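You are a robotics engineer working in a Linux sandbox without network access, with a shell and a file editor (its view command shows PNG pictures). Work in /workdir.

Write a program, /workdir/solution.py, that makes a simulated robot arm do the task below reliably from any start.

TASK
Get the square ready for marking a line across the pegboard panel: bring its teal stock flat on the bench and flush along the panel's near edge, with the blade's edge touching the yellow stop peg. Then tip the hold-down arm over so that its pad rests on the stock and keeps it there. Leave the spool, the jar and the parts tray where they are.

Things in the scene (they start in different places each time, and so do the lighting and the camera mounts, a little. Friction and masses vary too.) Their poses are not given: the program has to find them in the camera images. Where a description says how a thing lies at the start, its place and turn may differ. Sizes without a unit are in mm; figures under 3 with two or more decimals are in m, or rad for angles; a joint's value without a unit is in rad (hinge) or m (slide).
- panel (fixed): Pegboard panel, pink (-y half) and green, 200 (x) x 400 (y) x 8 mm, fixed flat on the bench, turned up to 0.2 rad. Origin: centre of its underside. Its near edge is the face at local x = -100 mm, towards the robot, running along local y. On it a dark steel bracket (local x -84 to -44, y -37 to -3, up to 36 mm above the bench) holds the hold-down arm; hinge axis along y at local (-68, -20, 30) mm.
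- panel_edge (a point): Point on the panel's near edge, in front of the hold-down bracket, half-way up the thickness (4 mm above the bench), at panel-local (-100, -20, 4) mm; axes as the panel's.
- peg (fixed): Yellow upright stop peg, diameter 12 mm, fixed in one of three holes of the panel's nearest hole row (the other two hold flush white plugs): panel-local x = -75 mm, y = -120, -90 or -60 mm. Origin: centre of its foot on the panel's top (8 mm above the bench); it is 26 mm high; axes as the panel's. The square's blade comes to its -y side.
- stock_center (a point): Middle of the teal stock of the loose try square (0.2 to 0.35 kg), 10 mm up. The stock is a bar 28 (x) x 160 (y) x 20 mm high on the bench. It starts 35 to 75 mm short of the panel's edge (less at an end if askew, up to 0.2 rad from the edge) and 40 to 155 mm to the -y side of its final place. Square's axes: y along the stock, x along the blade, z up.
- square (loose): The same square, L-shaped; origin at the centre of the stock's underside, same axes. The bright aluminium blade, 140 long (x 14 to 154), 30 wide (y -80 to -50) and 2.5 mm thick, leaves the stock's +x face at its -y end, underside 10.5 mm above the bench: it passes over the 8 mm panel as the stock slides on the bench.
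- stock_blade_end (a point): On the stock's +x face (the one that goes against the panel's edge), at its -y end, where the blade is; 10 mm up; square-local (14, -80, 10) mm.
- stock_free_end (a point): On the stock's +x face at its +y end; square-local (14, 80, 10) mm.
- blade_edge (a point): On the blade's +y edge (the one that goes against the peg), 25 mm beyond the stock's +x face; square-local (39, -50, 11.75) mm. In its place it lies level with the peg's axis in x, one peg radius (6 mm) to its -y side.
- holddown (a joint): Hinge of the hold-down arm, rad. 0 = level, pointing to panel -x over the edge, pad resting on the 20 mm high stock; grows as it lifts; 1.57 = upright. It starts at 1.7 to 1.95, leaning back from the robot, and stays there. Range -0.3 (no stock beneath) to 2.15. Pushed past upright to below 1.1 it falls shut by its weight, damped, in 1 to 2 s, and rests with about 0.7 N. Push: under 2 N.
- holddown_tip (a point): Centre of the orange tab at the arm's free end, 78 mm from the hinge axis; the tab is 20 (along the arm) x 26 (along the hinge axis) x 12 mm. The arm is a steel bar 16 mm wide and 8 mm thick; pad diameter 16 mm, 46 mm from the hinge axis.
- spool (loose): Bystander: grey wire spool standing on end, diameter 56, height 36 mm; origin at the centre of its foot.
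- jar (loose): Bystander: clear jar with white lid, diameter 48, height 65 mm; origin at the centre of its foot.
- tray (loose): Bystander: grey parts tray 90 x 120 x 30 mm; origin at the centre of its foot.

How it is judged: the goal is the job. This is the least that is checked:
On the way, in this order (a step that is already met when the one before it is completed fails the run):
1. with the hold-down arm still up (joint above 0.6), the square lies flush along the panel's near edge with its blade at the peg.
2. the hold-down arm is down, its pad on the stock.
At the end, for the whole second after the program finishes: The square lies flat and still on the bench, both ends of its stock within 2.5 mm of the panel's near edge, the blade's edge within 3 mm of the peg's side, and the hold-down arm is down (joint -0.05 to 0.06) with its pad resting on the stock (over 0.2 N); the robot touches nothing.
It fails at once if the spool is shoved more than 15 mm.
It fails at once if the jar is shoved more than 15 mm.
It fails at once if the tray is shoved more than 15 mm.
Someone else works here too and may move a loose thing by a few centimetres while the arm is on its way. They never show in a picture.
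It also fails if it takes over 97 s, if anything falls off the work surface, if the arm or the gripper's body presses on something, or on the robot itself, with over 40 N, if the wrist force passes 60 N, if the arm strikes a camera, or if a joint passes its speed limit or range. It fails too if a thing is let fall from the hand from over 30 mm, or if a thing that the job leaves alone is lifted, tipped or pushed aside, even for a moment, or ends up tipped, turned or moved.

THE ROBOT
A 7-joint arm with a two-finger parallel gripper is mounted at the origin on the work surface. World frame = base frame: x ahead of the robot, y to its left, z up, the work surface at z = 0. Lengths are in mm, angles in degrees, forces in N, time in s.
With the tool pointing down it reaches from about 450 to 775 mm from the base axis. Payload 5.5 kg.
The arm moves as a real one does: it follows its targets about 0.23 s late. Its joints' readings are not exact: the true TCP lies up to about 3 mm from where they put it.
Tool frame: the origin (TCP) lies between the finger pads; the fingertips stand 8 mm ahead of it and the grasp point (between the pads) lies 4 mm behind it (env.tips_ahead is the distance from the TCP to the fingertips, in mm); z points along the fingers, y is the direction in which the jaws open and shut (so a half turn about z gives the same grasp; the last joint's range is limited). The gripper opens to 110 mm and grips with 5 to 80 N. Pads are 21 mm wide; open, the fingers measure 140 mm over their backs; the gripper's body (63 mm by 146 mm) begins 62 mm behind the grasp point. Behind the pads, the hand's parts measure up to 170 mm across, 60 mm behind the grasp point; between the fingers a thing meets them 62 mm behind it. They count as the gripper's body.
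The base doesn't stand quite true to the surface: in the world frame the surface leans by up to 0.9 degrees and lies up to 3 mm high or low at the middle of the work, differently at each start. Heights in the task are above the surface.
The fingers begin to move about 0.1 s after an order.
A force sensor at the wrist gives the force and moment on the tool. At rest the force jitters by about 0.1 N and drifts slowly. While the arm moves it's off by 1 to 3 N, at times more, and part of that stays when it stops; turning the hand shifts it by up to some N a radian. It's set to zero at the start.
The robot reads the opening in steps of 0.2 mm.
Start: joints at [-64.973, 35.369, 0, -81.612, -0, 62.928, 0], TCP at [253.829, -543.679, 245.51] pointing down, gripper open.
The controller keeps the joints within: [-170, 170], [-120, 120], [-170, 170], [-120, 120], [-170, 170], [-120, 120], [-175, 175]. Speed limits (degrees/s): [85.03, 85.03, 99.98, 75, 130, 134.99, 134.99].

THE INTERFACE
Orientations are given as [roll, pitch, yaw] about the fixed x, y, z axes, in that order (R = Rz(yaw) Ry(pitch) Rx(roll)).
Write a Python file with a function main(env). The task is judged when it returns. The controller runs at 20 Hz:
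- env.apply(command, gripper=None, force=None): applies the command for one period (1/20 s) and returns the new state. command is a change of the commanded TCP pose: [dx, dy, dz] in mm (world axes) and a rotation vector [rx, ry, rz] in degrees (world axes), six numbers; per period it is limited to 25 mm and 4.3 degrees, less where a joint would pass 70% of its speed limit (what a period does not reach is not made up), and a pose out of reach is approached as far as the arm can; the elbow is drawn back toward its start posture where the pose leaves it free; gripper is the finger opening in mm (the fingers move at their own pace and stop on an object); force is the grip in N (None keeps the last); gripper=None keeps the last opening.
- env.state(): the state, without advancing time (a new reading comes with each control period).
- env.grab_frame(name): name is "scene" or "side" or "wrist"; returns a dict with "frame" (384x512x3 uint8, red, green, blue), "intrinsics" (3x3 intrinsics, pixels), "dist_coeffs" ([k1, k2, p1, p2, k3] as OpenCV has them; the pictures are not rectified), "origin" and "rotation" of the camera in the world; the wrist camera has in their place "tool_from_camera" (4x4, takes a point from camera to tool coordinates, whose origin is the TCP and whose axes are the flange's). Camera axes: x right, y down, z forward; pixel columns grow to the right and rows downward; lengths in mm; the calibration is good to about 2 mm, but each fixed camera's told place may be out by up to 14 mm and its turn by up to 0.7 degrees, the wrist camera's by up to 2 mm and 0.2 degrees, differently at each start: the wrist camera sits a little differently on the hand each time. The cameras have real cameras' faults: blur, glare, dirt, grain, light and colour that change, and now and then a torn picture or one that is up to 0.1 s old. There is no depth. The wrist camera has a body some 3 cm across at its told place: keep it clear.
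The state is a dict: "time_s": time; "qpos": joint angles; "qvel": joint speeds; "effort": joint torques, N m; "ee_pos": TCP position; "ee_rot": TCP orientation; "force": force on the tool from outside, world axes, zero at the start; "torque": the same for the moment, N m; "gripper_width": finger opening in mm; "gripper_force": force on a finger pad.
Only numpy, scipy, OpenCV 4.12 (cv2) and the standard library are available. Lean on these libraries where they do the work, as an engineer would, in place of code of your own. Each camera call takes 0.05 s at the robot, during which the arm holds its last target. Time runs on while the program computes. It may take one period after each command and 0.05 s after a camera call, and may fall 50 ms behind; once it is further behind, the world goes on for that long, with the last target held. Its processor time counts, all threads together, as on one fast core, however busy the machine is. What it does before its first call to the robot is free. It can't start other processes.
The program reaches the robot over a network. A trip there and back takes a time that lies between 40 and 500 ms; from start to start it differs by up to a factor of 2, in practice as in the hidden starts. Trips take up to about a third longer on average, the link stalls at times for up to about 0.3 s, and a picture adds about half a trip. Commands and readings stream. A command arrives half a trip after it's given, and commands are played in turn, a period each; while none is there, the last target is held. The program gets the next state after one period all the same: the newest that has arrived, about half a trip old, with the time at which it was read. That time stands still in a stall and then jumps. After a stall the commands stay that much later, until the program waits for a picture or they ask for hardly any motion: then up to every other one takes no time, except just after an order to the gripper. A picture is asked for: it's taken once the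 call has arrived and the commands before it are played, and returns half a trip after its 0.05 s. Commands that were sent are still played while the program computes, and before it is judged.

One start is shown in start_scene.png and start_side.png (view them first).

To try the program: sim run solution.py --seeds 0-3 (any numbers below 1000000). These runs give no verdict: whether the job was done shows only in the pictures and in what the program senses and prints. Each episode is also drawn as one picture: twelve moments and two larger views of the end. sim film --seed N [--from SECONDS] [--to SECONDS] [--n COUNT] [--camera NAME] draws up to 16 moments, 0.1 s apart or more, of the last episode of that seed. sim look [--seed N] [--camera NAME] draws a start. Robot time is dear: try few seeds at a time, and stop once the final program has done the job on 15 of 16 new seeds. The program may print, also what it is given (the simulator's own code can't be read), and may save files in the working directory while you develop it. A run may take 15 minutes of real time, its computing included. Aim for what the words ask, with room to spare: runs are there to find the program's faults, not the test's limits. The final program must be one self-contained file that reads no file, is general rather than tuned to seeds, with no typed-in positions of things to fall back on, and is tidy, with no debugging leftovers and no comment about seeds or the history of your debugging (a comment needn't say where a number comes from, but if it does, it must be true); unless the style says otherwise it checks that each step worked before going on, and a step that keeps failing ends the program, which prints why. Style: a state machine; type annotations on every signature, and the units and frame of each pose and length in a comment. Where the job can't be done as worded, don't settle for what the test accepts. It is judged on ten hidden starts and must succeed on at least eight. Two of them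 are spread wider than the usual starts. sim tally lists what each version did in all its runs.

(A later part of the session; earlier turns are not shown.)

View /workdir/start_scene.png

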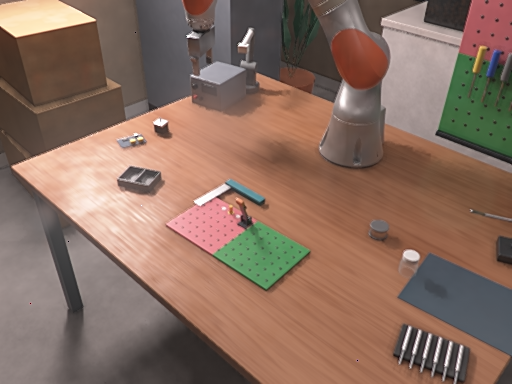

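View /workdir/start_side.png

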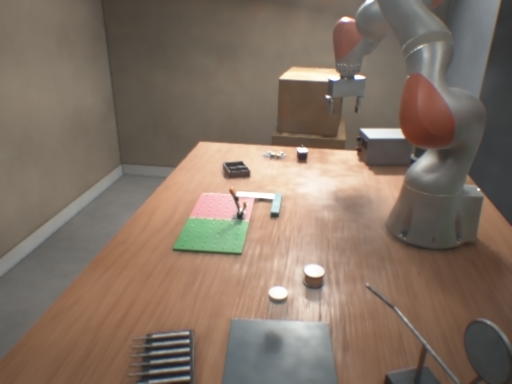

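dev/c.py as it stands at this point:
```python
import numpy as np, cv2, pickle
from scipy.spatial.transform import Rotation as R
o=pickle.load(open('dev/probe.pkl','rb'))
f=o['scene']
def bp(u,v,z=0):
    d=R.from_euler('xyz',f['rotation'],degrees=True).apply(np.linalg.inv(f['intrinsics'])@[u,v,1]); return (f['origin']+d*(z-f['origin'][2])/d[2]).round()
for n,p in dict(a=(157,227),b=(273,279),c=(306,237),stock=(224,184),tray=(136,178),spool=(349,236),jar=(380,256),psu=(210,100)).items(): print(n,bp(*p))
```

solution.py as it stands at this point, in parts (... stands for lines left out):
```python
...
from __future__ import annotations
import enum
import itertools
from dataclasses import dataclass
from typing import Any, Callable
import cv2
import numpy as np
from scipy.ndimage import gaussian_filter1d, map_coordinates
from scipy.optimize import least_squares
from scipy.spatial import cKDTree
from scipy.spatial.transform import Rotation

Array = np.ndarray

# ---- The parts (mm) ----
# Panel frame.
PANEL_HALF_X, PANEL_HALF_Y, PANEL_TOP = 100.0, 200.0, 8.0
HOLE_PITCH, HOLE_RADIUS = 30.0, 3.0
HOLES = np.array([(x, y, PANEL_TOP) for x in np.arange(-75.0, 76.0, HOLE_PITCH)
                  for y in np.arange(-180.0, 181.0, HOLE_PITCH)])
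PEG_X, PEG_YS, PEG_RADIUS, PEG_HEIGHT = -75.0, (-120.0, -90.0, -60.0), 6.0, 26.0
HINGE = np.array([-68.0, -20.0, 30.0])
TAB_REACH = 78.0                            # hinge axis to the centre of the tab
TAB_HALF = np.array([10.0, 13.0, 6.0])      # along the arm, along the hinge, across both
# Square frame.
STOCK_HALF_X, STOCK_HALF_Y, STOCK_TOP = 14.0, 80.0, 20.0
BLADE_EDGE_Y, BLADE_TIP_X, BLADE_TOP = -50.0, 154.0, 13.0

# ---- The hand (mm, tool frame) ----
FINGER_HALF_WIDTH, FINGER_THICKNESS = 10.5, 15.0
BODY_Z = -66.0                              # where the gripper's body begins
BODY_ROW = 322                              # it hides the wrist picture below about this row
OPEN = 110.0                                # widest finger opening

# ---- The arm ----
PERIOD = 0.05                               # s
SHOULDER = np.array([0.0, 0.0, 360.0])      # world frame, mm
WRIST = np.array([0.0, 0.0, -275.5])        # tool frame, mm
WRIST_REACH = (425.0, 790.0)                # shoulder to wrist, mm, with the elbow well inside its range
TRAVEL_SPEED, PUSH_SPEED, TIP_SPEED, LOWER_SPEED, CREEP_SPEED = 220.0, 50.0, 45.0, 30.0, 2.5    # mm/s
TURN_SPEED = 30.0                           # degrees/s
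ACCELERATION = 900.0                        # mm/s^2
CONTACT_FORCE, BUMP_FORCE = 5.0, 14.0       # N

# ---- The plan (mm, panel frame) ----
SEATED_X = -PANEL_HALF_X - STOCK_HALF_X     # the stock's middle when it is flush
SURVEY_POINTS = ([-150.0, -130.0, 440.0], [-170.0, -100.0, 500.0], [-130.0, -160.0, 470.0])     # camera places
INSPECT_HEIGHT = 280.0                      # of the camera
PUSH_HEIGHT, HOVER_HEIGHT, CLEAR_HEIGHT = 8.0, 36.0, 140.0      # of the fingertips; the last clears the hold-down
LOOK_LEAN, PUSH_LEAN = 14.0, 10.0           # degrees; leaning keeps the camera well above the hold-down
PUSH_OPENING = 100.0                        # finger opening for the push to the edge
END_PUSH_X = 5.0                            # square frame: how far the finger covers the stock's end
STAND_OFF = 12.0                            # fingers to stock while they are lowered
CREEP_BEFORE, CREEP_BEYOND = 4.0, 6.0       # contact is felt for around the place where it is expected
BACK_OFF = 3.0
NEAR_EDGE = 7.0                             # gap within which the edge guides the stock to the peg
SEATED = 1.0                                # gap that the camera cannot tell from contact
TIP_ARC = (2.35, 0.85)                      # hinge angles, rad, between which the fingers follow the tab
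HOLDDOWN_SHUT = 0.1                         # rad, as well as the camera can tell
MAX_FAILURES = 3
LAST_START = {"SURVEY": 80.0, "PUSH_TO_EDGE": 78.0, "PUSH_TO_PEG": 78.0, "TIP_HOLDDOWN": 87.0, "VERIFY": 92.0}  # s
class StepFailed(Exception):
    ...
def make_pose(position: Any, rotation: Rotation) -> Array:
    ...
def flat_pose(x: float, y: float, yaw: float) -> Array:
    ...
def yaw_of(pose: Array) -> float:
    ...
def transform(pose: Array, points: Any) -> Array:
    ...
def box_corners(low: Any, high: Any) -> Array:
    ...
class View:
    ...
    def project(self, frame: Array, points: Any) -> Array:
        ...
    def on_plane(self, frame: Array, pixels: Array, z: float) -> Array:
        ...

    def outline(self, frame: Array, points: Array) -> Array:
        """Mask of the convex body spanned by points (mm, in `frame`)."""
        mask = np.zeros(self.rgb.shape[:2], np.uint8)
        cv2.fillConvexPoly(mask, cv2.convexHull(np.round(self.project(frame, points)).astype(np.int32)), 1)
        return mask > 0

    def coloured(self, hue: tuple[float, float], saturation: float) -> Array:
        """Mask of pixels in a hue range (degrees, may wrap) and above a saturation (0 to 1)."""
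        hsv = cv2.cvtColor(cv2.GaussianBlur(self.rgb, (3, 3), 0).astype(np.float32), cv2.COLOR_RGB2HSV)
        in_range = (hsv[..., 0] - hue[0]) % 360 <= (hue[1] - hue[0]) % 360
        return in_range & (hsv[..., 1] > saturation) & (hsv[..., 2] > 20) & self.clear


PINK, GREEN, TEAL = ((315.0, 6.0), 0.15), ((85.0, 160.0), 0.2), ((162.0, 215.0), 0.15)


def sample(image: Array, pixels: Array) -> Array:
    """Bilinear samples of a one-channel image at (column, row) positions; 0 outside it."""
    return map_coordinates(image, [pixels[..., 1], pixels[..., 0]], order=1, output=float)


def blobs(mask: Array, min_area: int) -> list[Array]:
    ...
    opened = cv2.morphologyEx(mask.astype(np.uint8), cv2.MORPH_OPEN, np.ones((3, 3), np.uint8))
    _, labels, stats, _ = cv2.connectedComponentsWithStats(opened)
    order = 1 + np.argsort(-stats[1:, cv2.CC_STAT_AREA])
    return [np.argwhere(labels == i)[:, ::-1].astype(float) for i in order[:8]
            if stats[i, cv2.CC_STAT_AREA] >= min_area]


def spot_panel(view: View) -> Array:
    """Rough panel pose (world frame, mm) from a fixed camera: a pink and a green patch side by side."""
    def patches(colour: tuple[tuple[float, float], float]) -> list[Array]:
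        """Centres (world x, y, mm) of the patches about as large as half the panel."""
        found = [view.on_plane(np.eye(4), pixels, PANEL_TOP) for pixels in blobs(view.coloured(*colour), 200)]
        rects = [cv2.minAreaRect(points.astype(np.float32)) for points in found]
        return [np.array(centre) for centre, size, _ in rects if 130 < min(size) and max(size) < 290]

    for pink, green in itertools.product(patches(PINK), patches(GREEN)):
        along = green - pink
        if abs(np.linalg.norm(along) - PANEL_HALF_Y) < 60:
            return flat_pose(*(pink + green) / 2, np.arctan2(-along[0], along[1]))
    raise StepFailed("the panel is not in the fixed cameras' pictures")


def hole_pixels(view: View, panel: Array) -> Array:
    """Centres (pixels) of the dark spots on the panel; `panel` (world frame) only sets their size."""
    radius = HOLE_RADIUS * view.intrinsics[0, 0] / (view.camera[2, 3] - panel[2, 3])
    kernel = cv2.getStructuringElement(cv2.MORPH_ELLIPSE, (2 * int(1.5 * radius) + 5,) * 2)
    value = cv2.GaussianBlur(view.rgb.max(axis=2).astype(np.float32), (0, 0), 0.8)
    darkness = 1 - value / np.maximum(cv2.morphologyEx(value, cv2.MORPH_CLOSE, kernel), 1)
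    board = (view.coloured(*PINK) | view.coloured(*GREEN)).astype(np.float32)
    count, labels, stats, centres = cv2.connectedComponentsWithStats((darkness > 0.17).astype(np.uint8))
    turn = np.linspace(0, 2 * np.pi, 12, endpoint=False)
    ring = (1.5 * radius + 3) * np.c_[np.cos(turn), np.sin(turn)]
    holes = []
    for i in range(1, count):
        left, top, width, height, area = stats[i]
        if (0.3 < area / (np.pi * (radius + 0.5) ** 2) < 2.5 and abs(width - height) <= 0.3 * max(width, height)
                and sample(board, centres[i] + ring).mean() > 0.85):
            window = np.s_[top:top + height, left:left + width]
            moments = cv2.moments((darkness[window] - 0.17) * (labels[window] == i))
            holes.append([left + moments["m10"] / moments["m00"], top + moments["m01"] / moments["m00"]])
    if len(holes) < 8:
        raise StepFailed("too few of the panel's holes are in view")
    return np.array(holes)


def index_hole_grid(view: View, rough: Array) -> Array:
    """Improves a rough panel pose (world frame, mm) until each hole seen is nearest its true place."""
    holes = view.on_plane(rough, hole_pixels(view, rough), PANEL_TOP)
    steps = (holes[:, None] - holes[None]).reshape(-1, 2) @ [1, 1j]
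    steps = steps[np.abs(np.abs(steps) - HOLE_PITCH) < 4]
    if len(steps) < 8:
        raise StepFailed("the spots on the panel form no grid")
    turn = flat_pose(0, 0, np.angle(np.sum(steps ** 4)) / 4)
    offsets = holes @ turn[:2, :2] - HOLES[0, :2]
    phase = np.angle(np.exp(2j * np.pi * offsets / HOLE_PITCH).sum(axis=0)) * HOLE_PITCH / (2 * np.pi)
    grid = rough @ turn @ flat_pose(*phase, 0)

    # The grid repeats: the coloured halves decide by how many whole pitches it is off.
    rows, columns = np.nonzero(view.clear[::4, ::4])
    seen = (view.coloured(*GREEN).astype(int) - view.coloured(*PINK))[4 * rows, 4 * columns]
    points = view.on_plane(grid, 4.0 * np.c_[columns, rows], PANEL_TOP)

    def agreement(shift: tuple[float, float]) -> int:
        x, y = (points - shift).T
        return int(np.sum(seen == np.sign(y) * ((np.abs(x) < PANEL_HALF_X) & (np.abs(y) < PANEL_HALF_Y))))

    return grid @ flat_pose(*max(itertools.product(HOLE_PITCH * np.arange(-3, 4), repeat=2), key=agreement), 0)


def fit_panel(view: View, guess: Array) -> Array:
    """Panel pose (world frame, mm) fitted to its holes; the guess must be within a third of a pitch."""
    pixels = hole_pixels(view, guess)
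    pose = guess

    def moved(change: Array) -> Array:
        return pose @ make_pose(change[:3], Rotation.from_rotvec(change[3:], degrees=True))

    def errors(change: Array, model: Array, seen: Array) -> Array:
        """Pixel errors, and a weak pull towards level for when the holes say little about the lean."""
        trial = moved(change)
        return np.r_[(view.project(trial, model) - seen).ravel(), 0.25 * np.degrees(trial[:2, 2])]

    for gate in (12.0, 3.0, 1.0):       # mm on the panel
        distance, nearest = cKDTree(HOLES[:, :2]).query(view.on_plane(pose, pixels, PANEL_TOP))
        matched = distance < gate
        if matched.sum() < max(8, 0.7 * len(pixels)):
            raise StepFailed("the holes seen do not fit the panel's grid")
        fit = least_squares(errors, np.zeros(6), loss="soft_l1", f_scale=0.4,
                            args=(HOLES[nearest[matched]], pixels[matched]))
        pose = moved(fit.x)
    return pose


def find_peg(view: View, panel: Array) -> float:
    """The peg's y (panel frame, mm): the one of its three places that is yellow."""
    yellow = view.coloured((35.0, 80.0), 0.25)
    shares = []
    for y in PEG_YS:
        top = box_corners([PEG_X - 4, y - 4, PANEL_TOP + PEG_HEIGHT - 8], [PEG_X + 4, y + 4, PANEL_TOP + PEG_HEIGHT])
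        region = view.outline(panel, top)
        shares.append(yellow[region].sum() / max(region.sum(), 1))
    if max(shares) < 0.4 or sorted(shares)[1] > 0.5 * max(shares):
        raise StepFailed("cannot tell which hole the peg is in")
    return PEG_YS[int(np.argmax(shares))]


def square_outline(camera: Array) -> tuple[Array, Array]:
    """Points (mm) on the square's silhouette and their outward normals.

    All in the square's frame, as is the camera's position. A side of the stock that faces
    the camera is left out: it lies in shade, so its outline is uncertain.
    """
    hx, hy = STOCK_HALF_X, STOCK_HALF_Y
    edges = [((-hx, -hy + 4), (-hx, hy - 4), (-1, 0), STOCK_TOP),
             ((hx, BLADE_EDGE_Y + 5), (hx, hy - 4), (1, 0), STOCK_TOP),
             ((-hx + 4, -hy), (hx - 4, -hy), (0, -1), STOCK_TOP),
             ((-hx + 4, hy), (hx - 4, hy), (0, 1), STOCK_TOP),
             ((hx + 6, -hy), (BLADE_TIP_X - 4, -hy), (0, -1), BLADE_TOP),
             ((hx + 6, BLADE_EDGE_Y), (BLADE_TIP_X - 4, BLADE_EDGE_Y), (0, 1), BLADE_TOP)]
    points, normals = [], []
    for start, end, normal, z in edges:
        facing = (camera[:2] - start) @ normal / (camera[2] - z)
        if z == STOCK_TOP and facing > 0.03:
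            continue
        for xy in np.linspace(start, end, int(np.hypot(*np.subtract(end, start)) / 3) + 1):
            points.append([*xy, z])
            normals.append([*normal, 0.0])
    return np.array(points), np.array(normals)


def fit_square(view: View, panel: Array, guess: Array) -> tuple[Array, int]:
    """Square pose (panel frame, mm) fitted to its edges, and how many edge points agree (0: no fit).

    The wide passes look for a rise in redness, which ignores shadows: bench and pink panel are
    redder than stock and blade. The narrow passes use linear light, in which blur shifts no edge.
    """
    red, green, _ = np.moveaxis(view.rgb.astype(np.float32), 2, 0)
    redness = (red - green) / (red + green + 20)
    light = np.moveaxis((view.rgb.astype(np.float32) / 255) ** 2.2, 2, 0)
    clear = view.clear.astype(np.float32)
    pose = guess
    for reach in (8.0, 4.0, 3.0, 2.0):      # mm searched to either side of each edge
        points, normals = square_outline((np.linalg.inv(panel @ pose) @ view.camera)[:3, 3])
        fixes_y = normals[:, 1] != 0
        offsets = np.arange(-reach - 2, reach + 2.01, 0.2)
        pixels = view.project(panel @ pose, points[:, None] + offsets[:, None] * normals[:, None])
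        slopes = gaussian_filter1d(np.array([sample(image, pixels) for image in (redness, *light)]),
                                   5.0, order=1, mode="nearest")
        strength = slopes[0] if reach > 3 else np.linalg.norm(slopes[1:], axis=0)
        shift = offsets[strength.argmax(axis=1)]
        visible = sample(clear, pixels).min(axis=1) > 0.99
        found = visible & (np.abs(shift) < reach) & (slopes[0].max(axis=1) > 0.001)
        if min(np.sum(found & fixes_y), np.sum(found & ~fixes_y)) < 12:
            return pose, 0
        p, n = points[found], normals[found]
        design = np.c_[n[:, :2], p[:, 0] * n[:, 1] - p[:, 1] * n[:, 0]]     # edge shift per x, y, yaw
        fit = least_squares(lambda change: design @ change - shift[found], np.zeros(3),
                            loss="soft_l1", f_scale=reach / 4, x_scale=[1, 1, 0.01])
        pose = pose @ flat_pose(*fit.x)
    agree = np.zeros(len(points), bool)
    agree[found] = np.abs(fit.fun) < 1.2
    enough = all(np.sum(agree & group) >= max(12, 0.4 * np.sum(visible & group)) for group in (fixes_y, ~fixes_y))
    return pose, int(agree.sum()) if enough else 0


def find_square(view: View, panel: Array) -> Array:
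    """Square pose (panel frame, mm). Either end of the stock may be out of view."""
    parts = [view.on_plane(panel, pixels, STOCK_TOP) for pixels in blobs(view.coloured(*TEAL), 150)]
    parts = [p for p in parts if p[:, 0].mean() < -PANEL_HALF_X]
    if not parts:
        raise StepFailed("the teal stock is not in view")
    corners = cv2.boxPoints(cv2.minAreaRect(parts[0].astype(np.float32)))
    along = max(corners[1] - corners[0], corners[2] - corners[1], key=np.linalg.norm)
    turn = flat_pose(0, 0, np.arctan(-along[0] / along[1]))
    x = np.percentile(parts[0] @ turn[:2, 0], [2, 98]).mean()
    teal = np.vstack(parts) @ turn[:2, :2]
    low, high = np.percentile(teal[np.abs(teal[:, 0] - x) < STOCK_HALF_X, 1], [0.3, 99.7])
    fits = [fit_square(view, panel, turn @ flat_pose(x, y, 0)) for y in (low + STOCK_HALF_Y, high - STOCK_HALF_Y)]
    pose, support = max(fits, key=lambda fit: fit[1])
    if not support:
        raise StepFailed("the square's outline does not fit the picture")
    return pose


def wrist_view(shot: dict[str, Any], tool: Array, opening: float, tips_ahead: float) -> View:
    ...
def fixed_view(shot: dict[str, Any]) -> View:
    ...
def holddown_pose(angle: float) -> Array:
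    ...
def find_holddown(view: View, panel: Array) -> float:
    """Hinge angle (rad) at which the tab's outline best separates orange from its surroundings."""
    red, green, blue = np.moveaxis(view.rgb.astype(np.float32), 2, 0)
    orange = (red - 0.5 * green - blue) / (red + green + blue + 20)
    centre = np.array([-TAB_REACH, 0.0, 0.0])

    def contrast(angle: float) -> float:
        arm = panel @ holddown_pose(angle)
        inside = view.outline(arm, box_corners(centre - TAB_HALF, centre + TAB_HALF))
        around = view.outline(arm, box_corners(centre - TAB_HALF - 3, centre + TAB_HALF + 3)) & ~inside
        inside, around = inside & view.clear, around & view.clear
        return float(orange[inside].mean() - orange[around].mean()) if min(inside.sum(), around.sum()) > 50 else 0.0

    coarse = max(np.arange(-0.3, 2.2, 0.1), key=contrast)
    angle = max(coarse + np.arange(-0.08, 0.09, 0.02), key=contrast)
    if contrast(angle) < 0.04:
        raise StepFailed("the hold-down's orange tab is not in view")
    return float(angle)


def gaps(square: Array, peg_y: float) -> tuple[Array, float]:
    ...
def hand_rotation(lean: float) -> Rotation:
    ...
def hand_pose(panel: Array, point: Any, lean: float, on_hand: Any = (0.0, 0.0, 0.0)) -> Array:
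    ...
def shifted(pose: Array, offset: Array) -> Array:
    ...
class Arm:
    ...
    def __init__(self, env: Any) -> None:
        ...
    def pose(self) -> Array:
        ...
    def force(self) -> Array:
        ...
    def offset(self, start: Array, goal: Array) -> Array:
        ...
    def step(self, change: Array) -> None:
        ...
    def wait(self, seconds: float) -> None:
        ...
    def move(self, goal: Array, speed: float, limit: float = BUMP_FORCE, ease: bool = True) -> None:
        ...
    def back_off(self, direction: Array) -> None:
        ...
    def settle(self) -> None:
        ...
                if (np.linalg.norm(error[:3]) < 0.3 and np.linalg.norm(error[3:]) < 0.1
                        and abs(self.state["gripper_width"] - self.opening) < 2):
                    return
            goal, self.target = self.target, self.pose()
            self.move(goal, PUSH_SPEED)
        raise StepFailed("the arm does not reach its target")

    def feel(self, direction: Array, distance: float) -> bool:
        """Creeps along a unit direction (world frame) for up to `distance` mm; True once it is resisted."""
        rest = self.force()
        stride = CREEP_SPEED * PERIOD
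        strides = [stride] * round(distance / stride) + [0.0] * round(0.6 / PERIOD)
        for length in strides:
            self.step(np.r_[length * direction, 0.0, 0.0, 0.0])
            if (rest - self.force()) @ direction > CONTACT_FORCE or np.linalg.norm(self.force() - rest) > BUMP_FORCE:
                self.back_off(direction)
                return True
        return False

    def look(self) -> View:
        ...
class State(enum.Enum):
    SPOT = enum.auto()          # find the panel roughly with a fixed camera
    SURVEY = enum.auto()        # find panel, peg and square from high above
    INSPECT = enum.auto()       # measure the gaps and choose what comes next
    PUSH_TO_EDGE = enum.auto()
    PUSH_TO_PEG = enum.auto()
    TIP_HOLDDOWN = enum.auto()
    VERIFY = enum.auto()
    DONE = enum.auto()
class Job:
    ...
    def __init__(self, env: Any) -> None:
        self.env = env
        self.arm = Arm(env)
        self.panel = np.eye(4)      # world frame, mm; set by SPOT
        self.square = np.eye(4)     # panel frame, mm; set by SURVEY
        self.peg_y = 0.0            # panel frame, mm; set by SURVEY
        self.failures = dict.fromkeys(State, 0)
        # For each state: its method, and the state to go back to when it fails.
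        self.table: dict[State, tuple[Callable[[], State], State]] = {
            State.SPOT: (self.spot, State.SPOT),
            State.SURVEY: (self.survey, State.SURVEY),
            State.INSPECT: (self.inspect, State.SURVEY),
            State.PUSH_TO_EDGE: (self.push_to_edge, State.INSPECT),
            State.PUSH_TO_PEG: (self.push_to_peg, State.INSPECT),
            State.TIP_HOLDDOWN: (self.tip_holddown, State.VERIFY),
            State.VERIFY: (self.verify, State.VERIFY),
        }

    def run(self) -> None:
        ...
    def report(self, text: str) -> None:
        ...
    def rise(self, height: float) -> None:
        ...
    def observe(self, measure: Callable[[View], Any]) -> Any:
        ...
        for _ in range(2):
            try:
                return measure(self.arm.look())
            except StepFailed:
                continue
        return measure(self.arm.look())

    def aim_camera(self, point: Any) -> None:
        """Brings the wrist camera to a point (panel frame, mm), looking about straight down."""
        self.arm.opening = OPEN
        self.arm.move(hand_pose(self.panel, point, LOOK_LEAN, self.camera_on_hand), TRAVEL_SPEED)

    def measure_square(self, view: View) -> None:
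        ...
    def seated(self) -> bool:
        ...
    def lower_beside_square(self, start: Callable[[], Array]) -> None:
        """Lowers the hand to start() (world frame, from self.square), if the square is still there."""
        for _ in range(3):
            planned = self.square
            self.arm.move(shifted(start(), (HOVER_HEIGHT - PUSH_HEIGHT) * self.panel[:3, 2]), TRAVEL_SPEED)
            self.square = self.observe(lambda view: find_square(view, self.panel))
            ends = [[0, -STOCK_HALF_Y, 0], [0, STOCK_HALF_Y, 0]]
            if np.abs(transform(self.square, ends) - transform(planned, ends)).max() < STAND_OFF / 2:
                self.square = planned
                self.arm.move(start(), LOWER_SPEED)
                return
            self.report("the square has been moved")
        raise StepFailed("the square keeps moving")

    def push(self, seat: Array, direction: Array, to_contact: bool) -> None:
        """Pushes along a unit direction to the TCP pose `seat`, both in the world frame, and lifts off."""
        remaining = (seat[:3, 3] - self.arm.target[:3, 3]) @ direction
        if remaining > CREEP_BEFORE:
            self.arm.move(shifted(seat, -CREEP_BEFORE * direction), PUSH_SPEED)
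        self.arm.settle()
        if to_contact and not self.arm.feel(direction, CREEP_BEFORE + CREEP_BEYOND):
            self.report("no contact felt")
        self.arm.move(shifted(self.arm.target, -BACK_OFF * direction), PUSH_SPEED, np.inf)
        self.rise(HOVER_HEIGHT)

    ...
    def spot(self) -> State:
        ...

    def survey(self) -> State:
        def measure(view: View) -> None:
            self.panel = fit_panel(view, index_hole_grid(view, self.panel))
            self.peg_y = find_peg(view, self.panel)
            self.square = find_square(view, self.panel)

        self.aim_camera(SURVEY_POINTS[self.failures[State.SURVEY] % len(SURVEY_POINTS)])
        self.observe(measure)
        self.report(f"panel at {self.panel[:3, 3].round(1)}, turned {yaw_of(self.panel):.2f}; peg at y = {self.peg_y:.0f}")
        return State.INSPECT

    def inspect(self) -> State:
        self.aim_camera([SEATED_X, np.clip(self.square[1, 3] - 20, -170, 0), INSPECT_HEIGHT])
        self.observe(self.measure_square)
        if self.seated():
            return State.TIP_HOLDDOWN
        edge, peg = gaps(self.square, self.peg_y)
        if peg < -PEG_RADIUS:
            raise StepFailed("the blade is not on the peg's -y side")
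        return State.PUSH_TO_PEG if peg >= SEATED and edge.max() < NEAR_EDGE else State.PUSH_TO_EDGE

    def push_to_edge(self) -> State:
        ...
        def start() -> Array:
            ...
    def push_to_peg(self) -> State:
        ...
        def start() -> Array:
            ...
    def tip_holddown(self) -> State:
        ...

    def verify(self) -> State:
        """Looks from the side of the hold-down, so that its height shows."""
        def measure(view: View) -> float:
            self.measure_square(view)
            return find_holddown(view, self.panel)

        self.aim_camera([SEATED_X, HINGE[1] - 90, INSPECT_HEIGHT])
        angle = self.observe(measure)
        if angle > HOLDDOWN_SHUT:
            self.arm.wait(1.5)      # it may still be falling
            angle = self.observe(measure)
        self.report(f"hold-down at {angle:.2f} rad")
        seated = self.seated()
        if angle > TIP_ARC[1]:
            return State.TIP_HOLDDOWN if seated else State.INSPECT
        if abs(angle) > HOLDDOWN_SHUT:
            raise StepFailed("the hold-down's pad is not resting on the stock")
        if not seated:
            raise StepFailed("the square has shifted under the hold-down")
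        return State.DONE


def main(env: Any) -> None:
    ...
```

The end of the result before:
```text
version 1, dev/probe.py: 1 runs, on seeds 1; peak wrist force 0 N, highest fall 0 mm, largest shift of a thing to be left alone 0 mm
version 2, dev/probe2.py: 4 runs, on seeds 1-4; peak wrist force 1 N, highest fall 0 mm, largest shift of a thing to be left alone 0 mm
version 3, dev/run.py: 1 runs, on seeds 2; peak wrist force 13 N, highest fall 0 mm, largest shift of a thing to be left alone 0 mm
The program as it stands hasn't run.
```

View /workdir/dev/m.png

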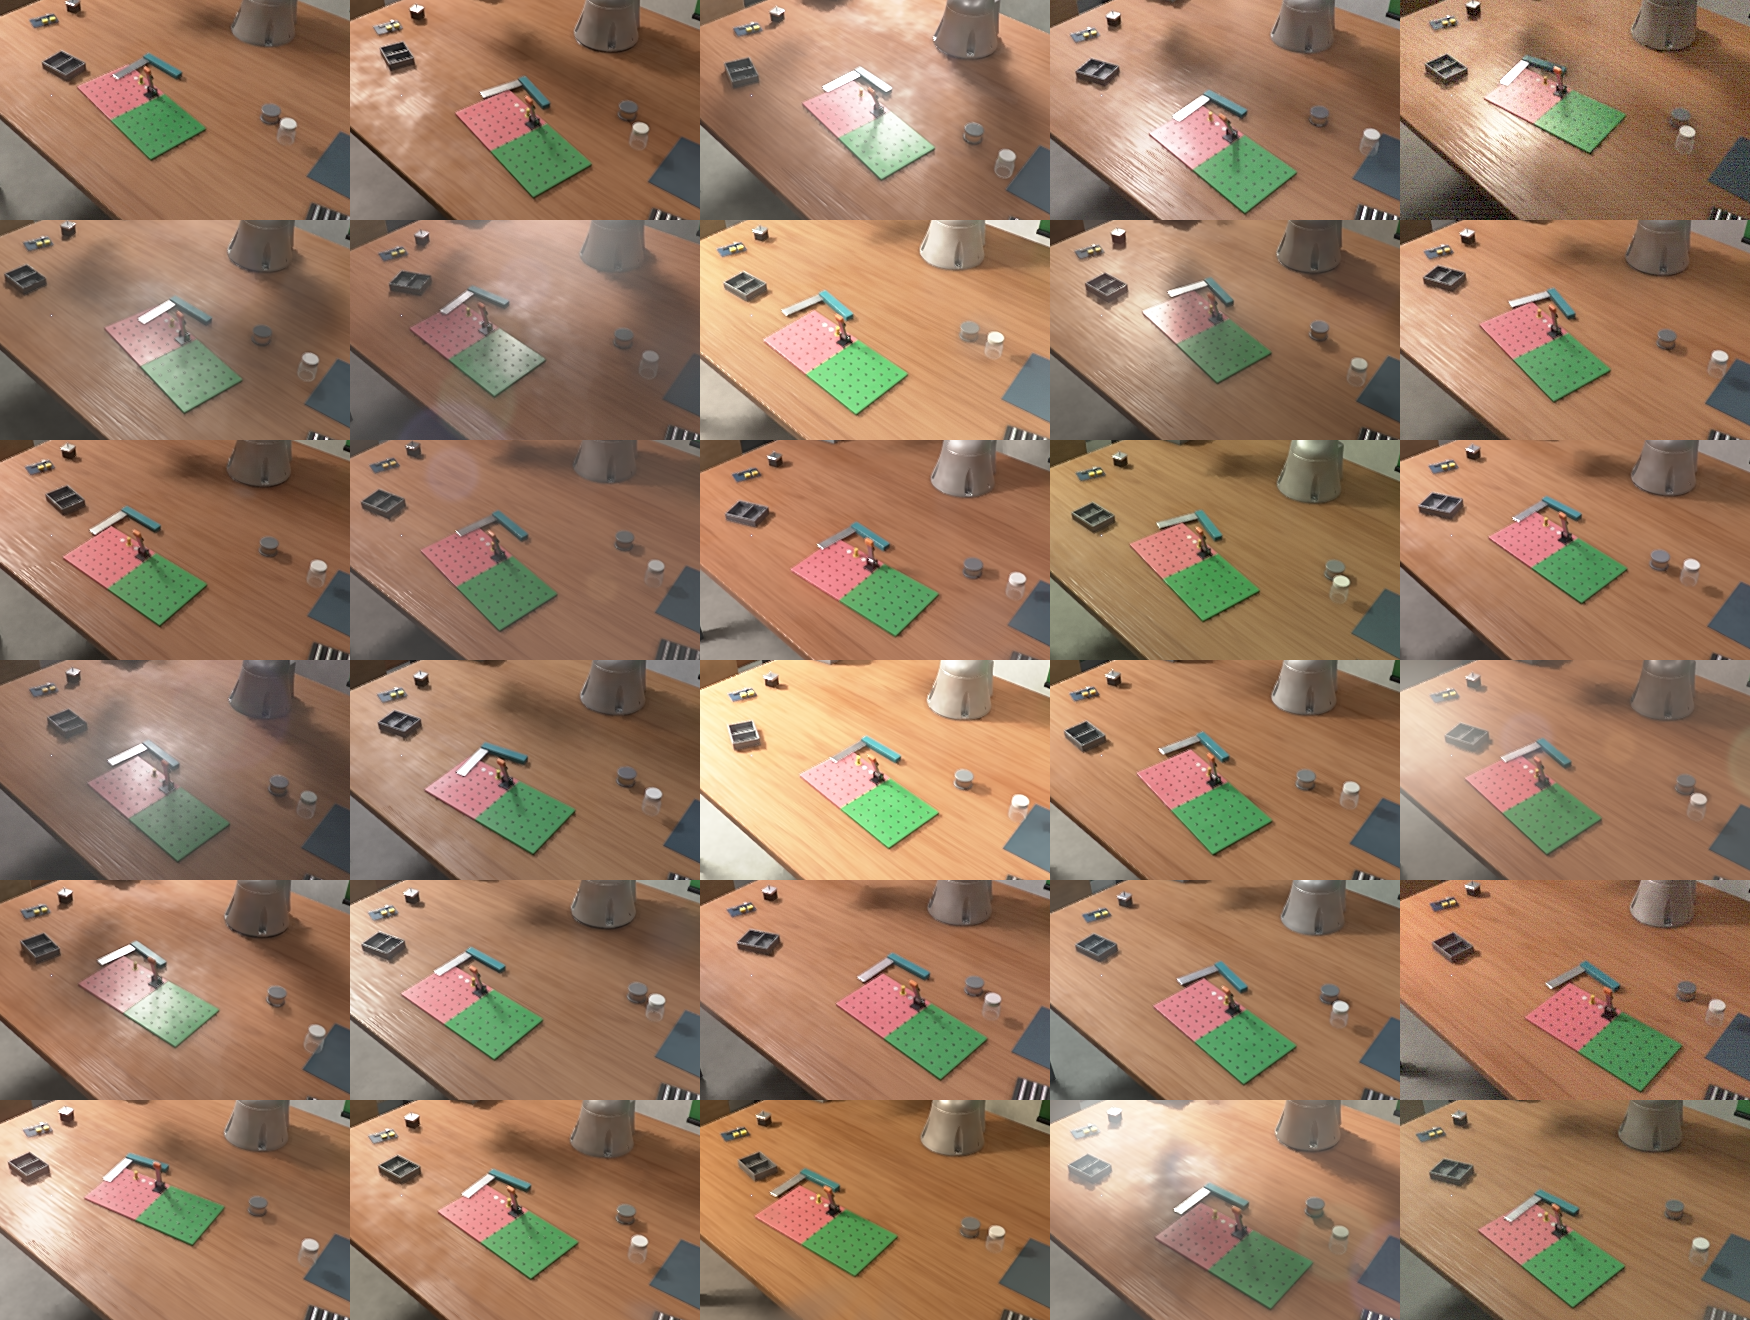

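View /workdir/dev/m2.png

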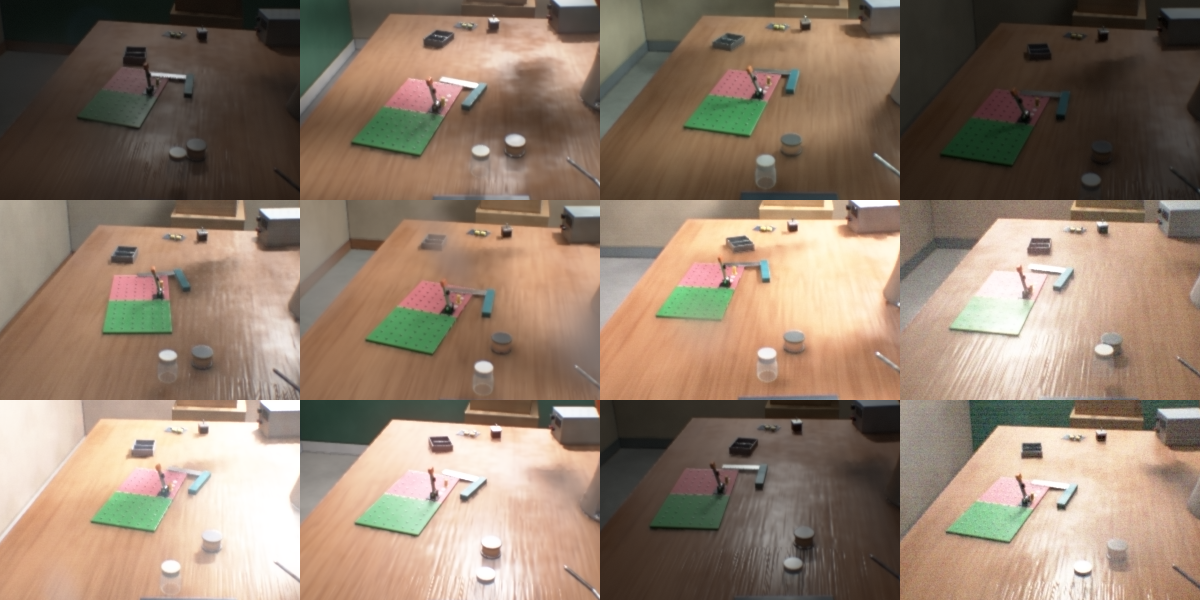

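```bash
cd /workdir; for s in $(seq 10 45); do p=$(sim look --seed $s --camera wrist | awk '{print $2}'); mv $p dev/looks/wrist_$s.png; done
python3 - <<'E'
import cv2,numpy as np,glob
ims=[cv2.putText(cv2.resize(cv2.imread(f),(256,192),interpolation=cv2.INTER_NEAREST),f[-6:-4],(5,186),0,.6,(255,255,255),2) for f in sorted(glob.glob('dev/looks/wrist*'))]
cv2.imwrite('dev/m.png',np.vstack([np.hstack(ims[i:i+6]) for i in range(0,36,6)]))
E
```

View /workdir/dev/m.png

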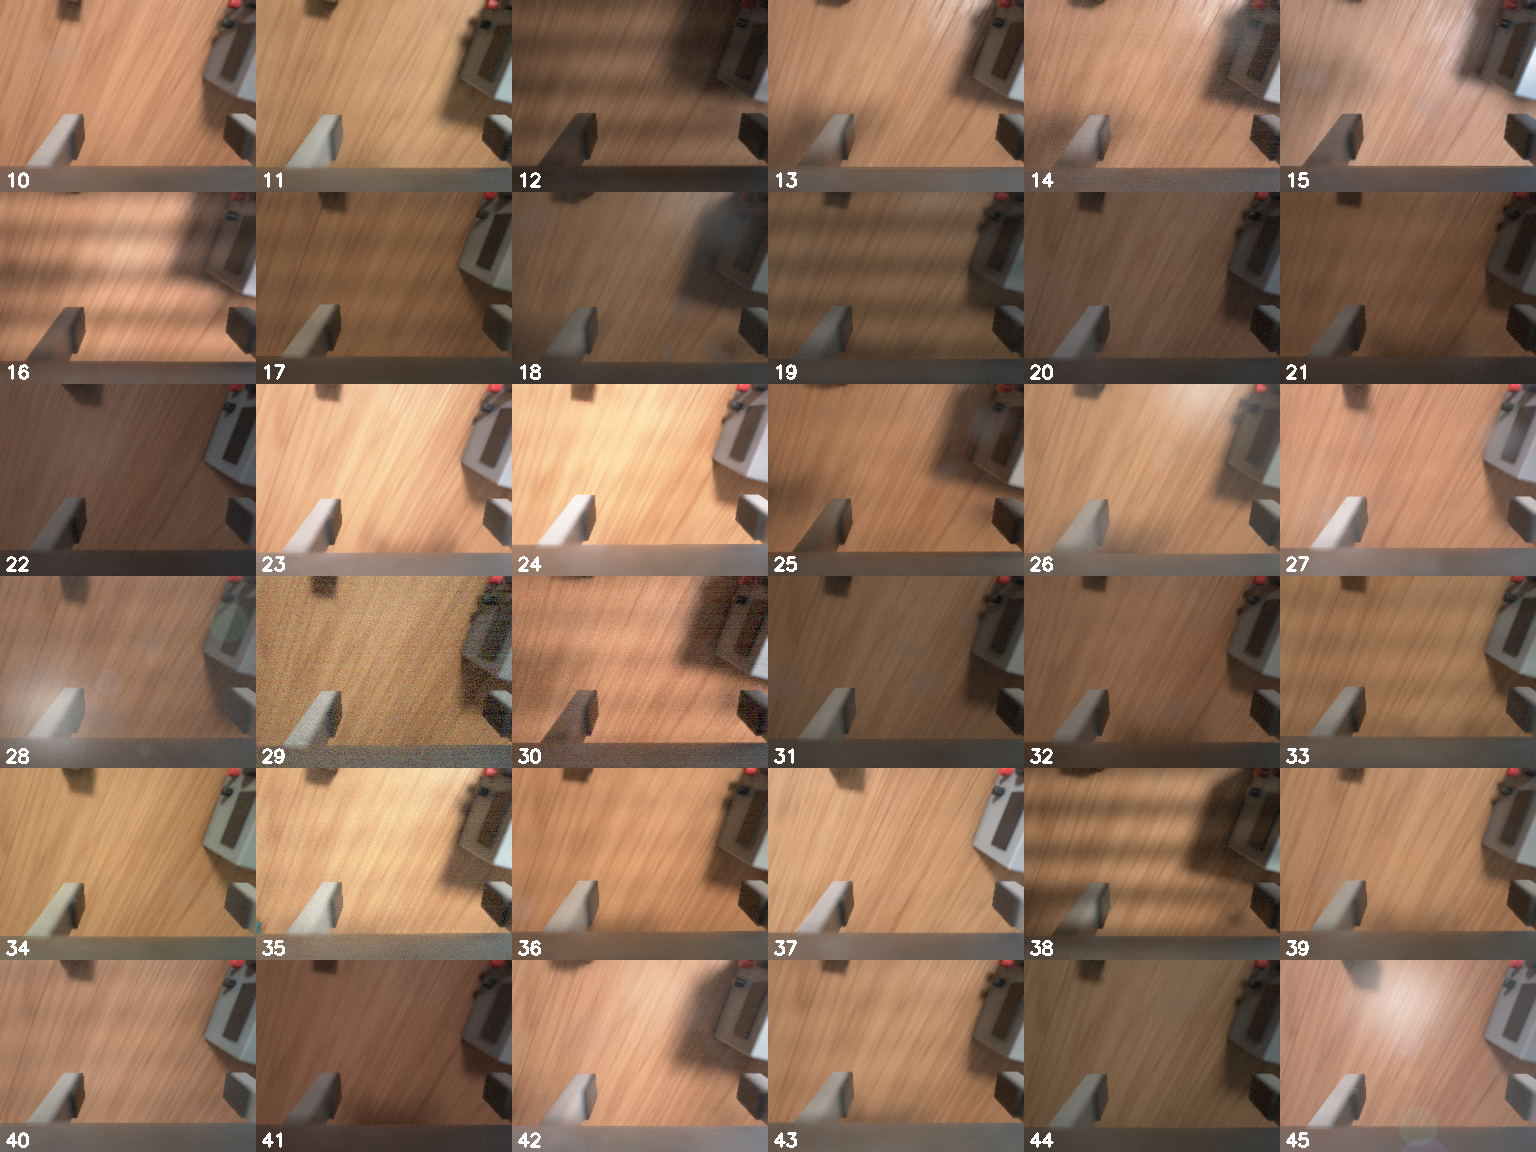

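```bash
cd /workdir; python3 - <<'E'
s=open('solution.py').read()
def rep(a,b):
    global s
    assert s.count(a)==1,(a,s.count(a)); s=s.replace(a,b)
def between(a,b,new):
    global s
    i=s.index(a); j=s.index(b,i); s=s[:i]+new+s[j:]
between("    def coloured(","def sample(",'''    def shares(self) -> Array:
        """Red, green and blue as shares of their sum, smoothed: colour regardless of brightness."""
        rgb = cv2.GaussianBlur(self.rgb.astype(np.float32), (0, 0), 1.2)
        return np.moveaxis(rgb / (rgb.sum(axis=2, keepdims=True) + 20), 2, 0)

    def green(self) -> Array:
        """Mask of green pixels; green outweighs red by far less than on teal, and blue too."""
        red, green, blue = self.shares()
        return (green > red + 0.01) & (green - blue > 0.3 * (green - red) + 0.01) & self.clear


'''.replace("Mask of green pixels; green outweighs red by far less than on teal, and blue too.","Mask of the pixels in which green outweighs both red and blue (which leaves out teal)."))
between("def spot_panel(","def index_hole_grid(",'''def spot_panel(view: View) -> Array:
    """Rough panel pose (world frame, mm) from a fixed camera: the bench patch most like its green half."""
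    best, best_misfit = None, 150.0         # mm by which the patch's sides are off, summed
    for pixels in blobs(view.green(), 200):
        centre, size, angle = cv2.minAreaRect(view.on_plane(np.eye(4), pixels, PANEL_TOP).astype(np.float32))
        misfit = np.abs(np.subtract(size, PANEL_HALF_Y)).sum()
        if misfit < best_misfit and centre[0] > 0 and np.hypot(*centre) < WRIST_REACH[1] + PANEL_HALF_Y:
            yaw = np.clip(np.radians((angle + 45) % 90 - 45), -PANEL_MAX_YAW, PANEL_MAX_YAW)
            best, best_misfit = flat_pose(*centre, yaw) @ flat_pose(0, -PANEL_HALF_Y / 2, 0), misfit
    if best is None:
        raise StepFailed("the panel is not in the fixed camera's picture")
    return best


def hole_pixels(view: View, panel: Array, margin: float) -> Array:
    """Centres (pixels) of round dark spots within `margin` mm of the panel (pose in the world frame)."""
    radius = HOLE_RADIUS * view.intrinsics[0, 0] / (view.camera[2, 3] - panel[2, 3])
    grey = np.log(view.rgb.astype(np.float32).mean(axis=2) + 10)
    smooth = cv2.GaussianBlur(grey, (0, 0), 0.6 * radius)
    darkness = cv2.GaussianBlur(grey, (0, 0), 1.5 * radius) - smooth
    peaks = (darkness == cv2.dilate(darkness, np.ones((7, 7), np.uint8))) & (darkness > 0.015)
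    pixels = np.argwhere(peaks)[:, ::-1].astype(float)

    # A hole is darker than a ring around it, and that ring is even.
    turn = np.linspace(0, 2 * np.pi, 16, endpoint=False)
    rings = pixels[:, None] + (2 * radius + 2) * np.c_[np.cos(turn), np.sin(turn)]
    around = sample(smooth, rings)
    depth = around.mean(axis=1) - sample(smooth, pixels)
    keep = (depth > 0.08) & (around.std(axis=1) < 0.25 * depth)
    keep &= sample(view.clear.astype(np.float32), rings).min(axis=1) > 0.99
    keep &= np.all(np.abs(view.on_plane(panel, pixels, PANEL_TOP)) < np.add([PANEL_HALF_X, PANEL_HALF_Y], margin), axis=1)
    pixels = pixels[keep]
    if len(pixels) < MIN_HOLES:
        raise StepFailed("too few of the panel's holes are in view")
    for axis in np.eye(2):      # vertex of the parabola through each peak
        before, at, after = (sample(darkness, pixels + k * axis) for k in (-1, 0, 1))
        pixels += np.outer(0.5 * (after - before) / np.maximum(2 * at - before - after, 1e-6), axis).clip(-1, 1)
    return pixels


''')
rep("hole_pixels(view, rough)","hole_pixels(view, rough, 60.0)")
rep("hole_pixels(view, guess)","hole_pixels(view, guess, 0.0)")
rep("len(steps) < 8","len(steps) < MIN_HOLES")
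rep("max(8, 0.7 * len(pixels))","max(MIN_HOLES, 0.6 * len(pixels))")
between("    # The grid repeats","    return grid @",'''    # The grid repeats: the green half decides by how many whole pitches it is off.
    rows, columns = np.nonzero(view.clear[::4, ::4])
    green = view.green()[4 * rows, 4 * columns]
    points = view.on_plane(grid, 4.0 * np.c_[columns, rows], PANEL_TOP)
    if green.sum() < 100:
        raise StepFailed("the panel's green half is not in view")

    def agreement(shift: tuple[float, float]) -> int:
        x, y = (points - shift).T
        inside = (np.abs(x) < PANEL_HALF_X) & (y > 0) & (y < PANEL_HALF_Y)
        return int(3 * np.sum(inside & green) - np.sum(inside & ~green))      # glare can hide green

''')
between("    yellow = view.coloured","def square_outline",'''    red, green, blue = view.shares()
    yellow = np.minimum(red, green) - blue
    scores = []
    for y in PEG_YS:
        peg = box_corners([PEG_X - 3, y - 3, PANEL_TOP], [PEG_X + 3, y + 3, PANEL_TOP + PEG_HEIGHT])
        region = view.outline(panel, peg) & view.clear
        if not region.any():
            raise StepFailed("a place the peg may be in is out of view")
        scores.append(np.median(yellow[region]))
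    if np.diff(np.sort(scores))[-1] < 0.04:
        raise StepFailed("cannot tell which hole the peg is in")
    return PEG_YS[int(np.argmax(scores))]


''')
between("    parts = [view.on_plane(panel, pixels, STOCK_TOP)","    if not parts:",'''    red, green, blue = view.shares()
    pixels = np.argwhere(view.clear)[:, ::-1]
    x, y = view.on_plane(panel, pixels, STOCK_TOP).T
    before_edge = view.clear.copy()
    before_edge[view.clear] = (x < -PANEL_HALF_X) & (x > -3 * PANEL_HALF_X) & (np.abs(y) < 2 * PANEL_HALF_Y)
    tealness = np.where(before_edge, np.minimum(green, blue) - red, -1)
    strongest = np.partition(tealness.ravel(), -500)[-500]
    parts = [view.on_plane(panel, blob, STOCK_TOP) for blob in blobs(tealness > max(0.4 * strongest, 0.01), 150)]
''')
rep("""    red, green, _ = np.moveaxis(view.rgb.astype(np.float32), 2, 0)
    redness = (red - green) / (red + green + 20)
""","""    red, green, _ = view.shares()
    redness = red - green
""")
rep("slopes[0].max(axis=1) > 0.001","slopes[0].max(axis=1) > 0.0005")
rep("""    red, green, blue = np.moveaxis(view.rgb.astype(np.float32), 2, 0)
    orange = (red - 0.5 * green - blue) / (red + green + blue + 20)
""","""    red, _, blue = view.shares()
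    orange = red - blue
""")
rep("contrast(angle) < 0.04","contrast(angle) < 0.03")
rep("BODY_ROW = 322 ","BODY_ROW = 312 ")
rep("HOLE_PITCH, HOLE_RADIUS = 30.0, 3.0\n","PANEL_MAX_YAW = 0.25                        # rad, in the world frame\nHOLE_PITCH, HOLE_RADIUS = 30.0, 3.0\nMIN_HOLES = 8                               # holes needed in a picture for a pose\n")
rep("= 220.0, 50.0, 45.0, 30.0, 2.5 ","= 150.0, 35.0, 40.0, 7.0, 2.5 ")
rep("ACCELERATION = 900.0","ACCELERATION = 600.0")
rep("CREEP_BEFORE, CREEP_BEYOND = 4.0, 6.0","CREEP_BEFORE, CREEP_BEYOND = 4.0, 8.0")
rep('''distance: float) -> bool:
        """Creeps along a unit direction (world frame) for up to `distance` mm; True once it is resisted."""''','''distance: float, speed: float) -> bool:
        """Creeps along a unit direction (world frame), up to `distance` mm at `speed` mm/s; True if resisted."""''')
rep('''        stride = CREEP_SPEED * PERIOD
        strides = [stride] * round(distance / stride) + [0.0] * round(0.6 / PERIOD)
        for length in strides:''','''        periods = round(distance / speed / PERIOD)
        for length in [distance / periods] * periods + [0.0] * round(0.6 / PERIOD):''')
rep("CREEP_BEFORE + CREEP_BEYOND):","CREEP_BEFORE + CREEP_BEYOND, CREEP_SPEED):")
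rep('''                self.arm.move(start(), LOWER_SPEED)
''','''                if self.arm.feel(-self.panel[:3, 2], HOVER_HEIGHT - PUSH_HEIGHT, LOWER_SPEED):
                    raise StepFailed("the fingers came down on something")
''')
rep("8.0, 36.0, 140.0","8.0, 32.0, 140.0")
rep("220.0" if "220.0" in s else "150.0, 35.0, 40.0, 7.0","150.0, 35.0, 40.0, 8.0")
rep('''        self.aim_camera([SEATED_X, np.clip(self.square[1, 3] - 20, -170, 0), INSPECT_HEIGHT])''','''        y = np.clip(self.square[1, 3] - 20, -170, 0)
        self.aim_camera(np.add([SEATED_X, y, INSPECT_HEIGHT], self.view_change(State.INSPECT)))''')
rep("self.aim_camera(SURVEY_POINTS[self.failures[State.SURVEY] % len(SURVEY_POINTS)])","self.aim_camera(np.add(SURVEY_POINT, self.view_change(State.SURVEY)))")
rep("self.aim_camera([SEATED_X, HINGE[1] - 90, INSPECT_HEIGHT])","self.aim_camera(np.add([SEATED_X, HINGE[1] - 90, INSPECT_HEIGHT], self.view_change(State.VERIFY)))")
between("SURVEY_POINTS =","INSPECT_HEIGHT",'''SURVEY_POINT = (-140.0, -100.0, 450.0)      # of the camera
VIEW_CHANGES = ((0.0, 0.0, 0.0), (0.0, 60.0, 40.0), (-10.0, -40.0, 60.0))      # of the camera, to dodge glare
''')
rep('''    def aim_camera(''','''    def view_change(self, state: State) -> tuple[float, float, float]:
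        """Camera shift (panel frame, mm) that gives a state another viewpoint after each failure."""
        return VIEW_CHANGES[self.failures[state] % len(VIEW_CHANGES)]

    def aim_camera(''')
rep('''        self.failures = dict''','''        self.camera_on_hand = np.zeros(3)       # tool frame, mm; set by SPOT
        self.failures = dict''')
open('solution.py','w').write(s)
E
cat > dev/ts.py <<'E'
import sys,glob,pickle; sys.path.insert(0,'.')
from solution import *
o=pickle.load(open('dev/probe.pkl','rb'))
for n in ('scene','side'):
  for f in sorted(glob.glob(f'dev/looks/{n}_*')):
    try: r=spot_panel(fixed_view(dict(o[n],frame=cv2.imread(f)[...,::-1].copy()))); print(f[-12:],r[:2,3].round(),round(yaw_of(r),2),end=' | ')
    except StepFailed as e: print(f,e)
E
cat > dev/tv.py <<'E'
# replay perception on logged pictures
import sys,glob,pickle,time; sys.path.insert(0,'.')
from solution import *
np.set_printoptions(precision=2,suppress=True,linewidth=200)
def views(k):
    log,pics=pickle.load(open(f'dev/r_{k}.pkl','rb'))
    r=spot_panel(fixed_view([p for p in pics if p['name']=='scene'][0]))
    vs=[]
    for p in pics[2:]:
        if p['name']!='wrist': continue
        s=p['state']; vs.append((s['time_s'],wrist_view(p,make_pose(s['ee_pos'],Rotation.from_euler('xyz',s['ee_rot'],degrees=True)),s['gripper_width'],8)))
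    return r,vs
if __name__=='__main__':
  for k in sys.argv[1:] or [f[6:-4] for f in sorted(glob.glob('dev/r_*.pkl'))]:
    r,vs=views(k); print(k,'spot',r[:2,3],yaw_of(r))
    for t,v in vs:
        out='%5.1f'%t
        try:
            z=v.camera[2,3]
            if z>400: r=index_hole_grid(v,r)
            if z>240:
                r=fit_panel(v,r); h=hole_pixels(v,r,0); d=cKDTree(HOLES[:,:2]).query(v.on_plane(r,h,8))[0]
                out+=f' {transform(r,[-114,-100,0])} {np.degrees([yaw_of(r),*r[:2,2]])} holes {len(h)} bad {(d>1).sum()} med {np.median(d):.2f}'
            if z>400: py=find_peg(v,r); out+=f' peg {py}'
            q=find_square(v,r); out+=f' gaps {np.r_[gaps(q,py)]} sup {fit_square(v,r,q)[1]}'
            if z>240: out+=f' hd {find_holddown(v,r):.2f}'
        except StepFailed as e: out+=' FAIL '+str(e)
        print(out)
E
python3 dev/ts.py; echo; python3 dev/tv.py
```

```text
scene_10.png [632.   7.] -0.17 | scene_11.png [665. 162.] -0.2 | scene_12.png [636. 119.] -0.17 | scene_13.png [708. 201.] -0.06 | scene_14.png [602.  41.] 0.13 | scene_15.png [652. 152.] -0.2 | scene_16.png [716.  31.] -0.03 | scene_17.png [734.  87.] -0.03 | scene_18.png [614.  51.] -0.17 | scene_19.png [686.  73.] -0.17 | scene_20.png [717.  69.] 0.02 | scene_21.png [714.  77.] -0.15 | scene_22.png [692. 158.] 0.06 | scene_23.png [687.  73.] -0.17 | scene_24.png [616.  62.] -0.02 | scene_25.png [708. 149.] -0.08 | scene_26.png [716. 126.] 0.11 | scene_27.png [659. 142.] -0.08 | scene_28.png [696. 119.] -0.18 | scene_29.png [742.  82.] -0.1 | scene_30.png [649.  58.] 0.03 | scene_31.png [731.  28.] 0.03 | scene_32.png [600. 250.] -0.04 | scene_33.png [685. 184.] -0.09 | scene_34.png [648. 262.] 0.05 | scene_35.png [588.  24.] 0.2 | scene_36.png [660. 102.] -0.01 | scene_37.png [724.  38.] 0.11 | scene_38.png [681. 222.] 0.08 | scene_39.png [734. 146.] -0.05 | /side_10.png [634.  30.] -0.15 | /side_11.png [662. 162.] -0.15 | /side_12.png [598.  43.] -0.14 | /side_13.png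 [678. 198.] -0.13 | /side_14.png [595.  61.] 0.13 | /side_15.png [615. 134.] -0.21 | /side_16.png [723. -20.] -0.0 | /side_17.png [755.  80.] -0.03 | /side_18.png [583.  41.] -0.17 | /side_19.png [680.  72.] -0.2 | /side_20.png [733.  47.] 0.06 | /side_21.png [694. 113.] -0.18 | 
17064 spot [688.72 190.63] -0.14811463350195594
  4.3 [555.88  88.83   0.22] [-10.03  -0.24  -0.87] holes 29 bad 0 med 0.07 peg -90.0 gaps [ 52.34  42.3  108.22] sup 161 hd 1.82
  6.3 [556.82  87.37  -0.67] [-10.1   -0.35  -0.64] holes 13 bad 0 med 0.03 gaps [ 52.46  42.42 108.17] sup 128 FAIL the hold-down's orange tab is not in view
  8.2 gaps [ 53.33  43.8  108.71] sup 124
 15.3 [556.81  87.21  -0.54] [-10.13  -0.4   -0.49] holes 13 bad 0 med 0.03 gaps [ -0.16   0.17 102.55] sup 164 FAIL the hold-down's orange tab is not in view
 17.2 gaps [ -1.13  -1.54 103.2 ] sup 83
 26.6 [555.16  87.99  -0.46] [-10.07  -0.25  -0.77] holes 16 bad 0 med 0.06 gaps [-0.15  0.    0.44] sup 151 hd 1.84
 37.9 [555.85  87.46  -0.43] [-10.06  -0.33  -0.71] holes 11 bad 0 med 0.05 gaps [-0.21  0.1   0.52] sup 139 hd -0.02
```

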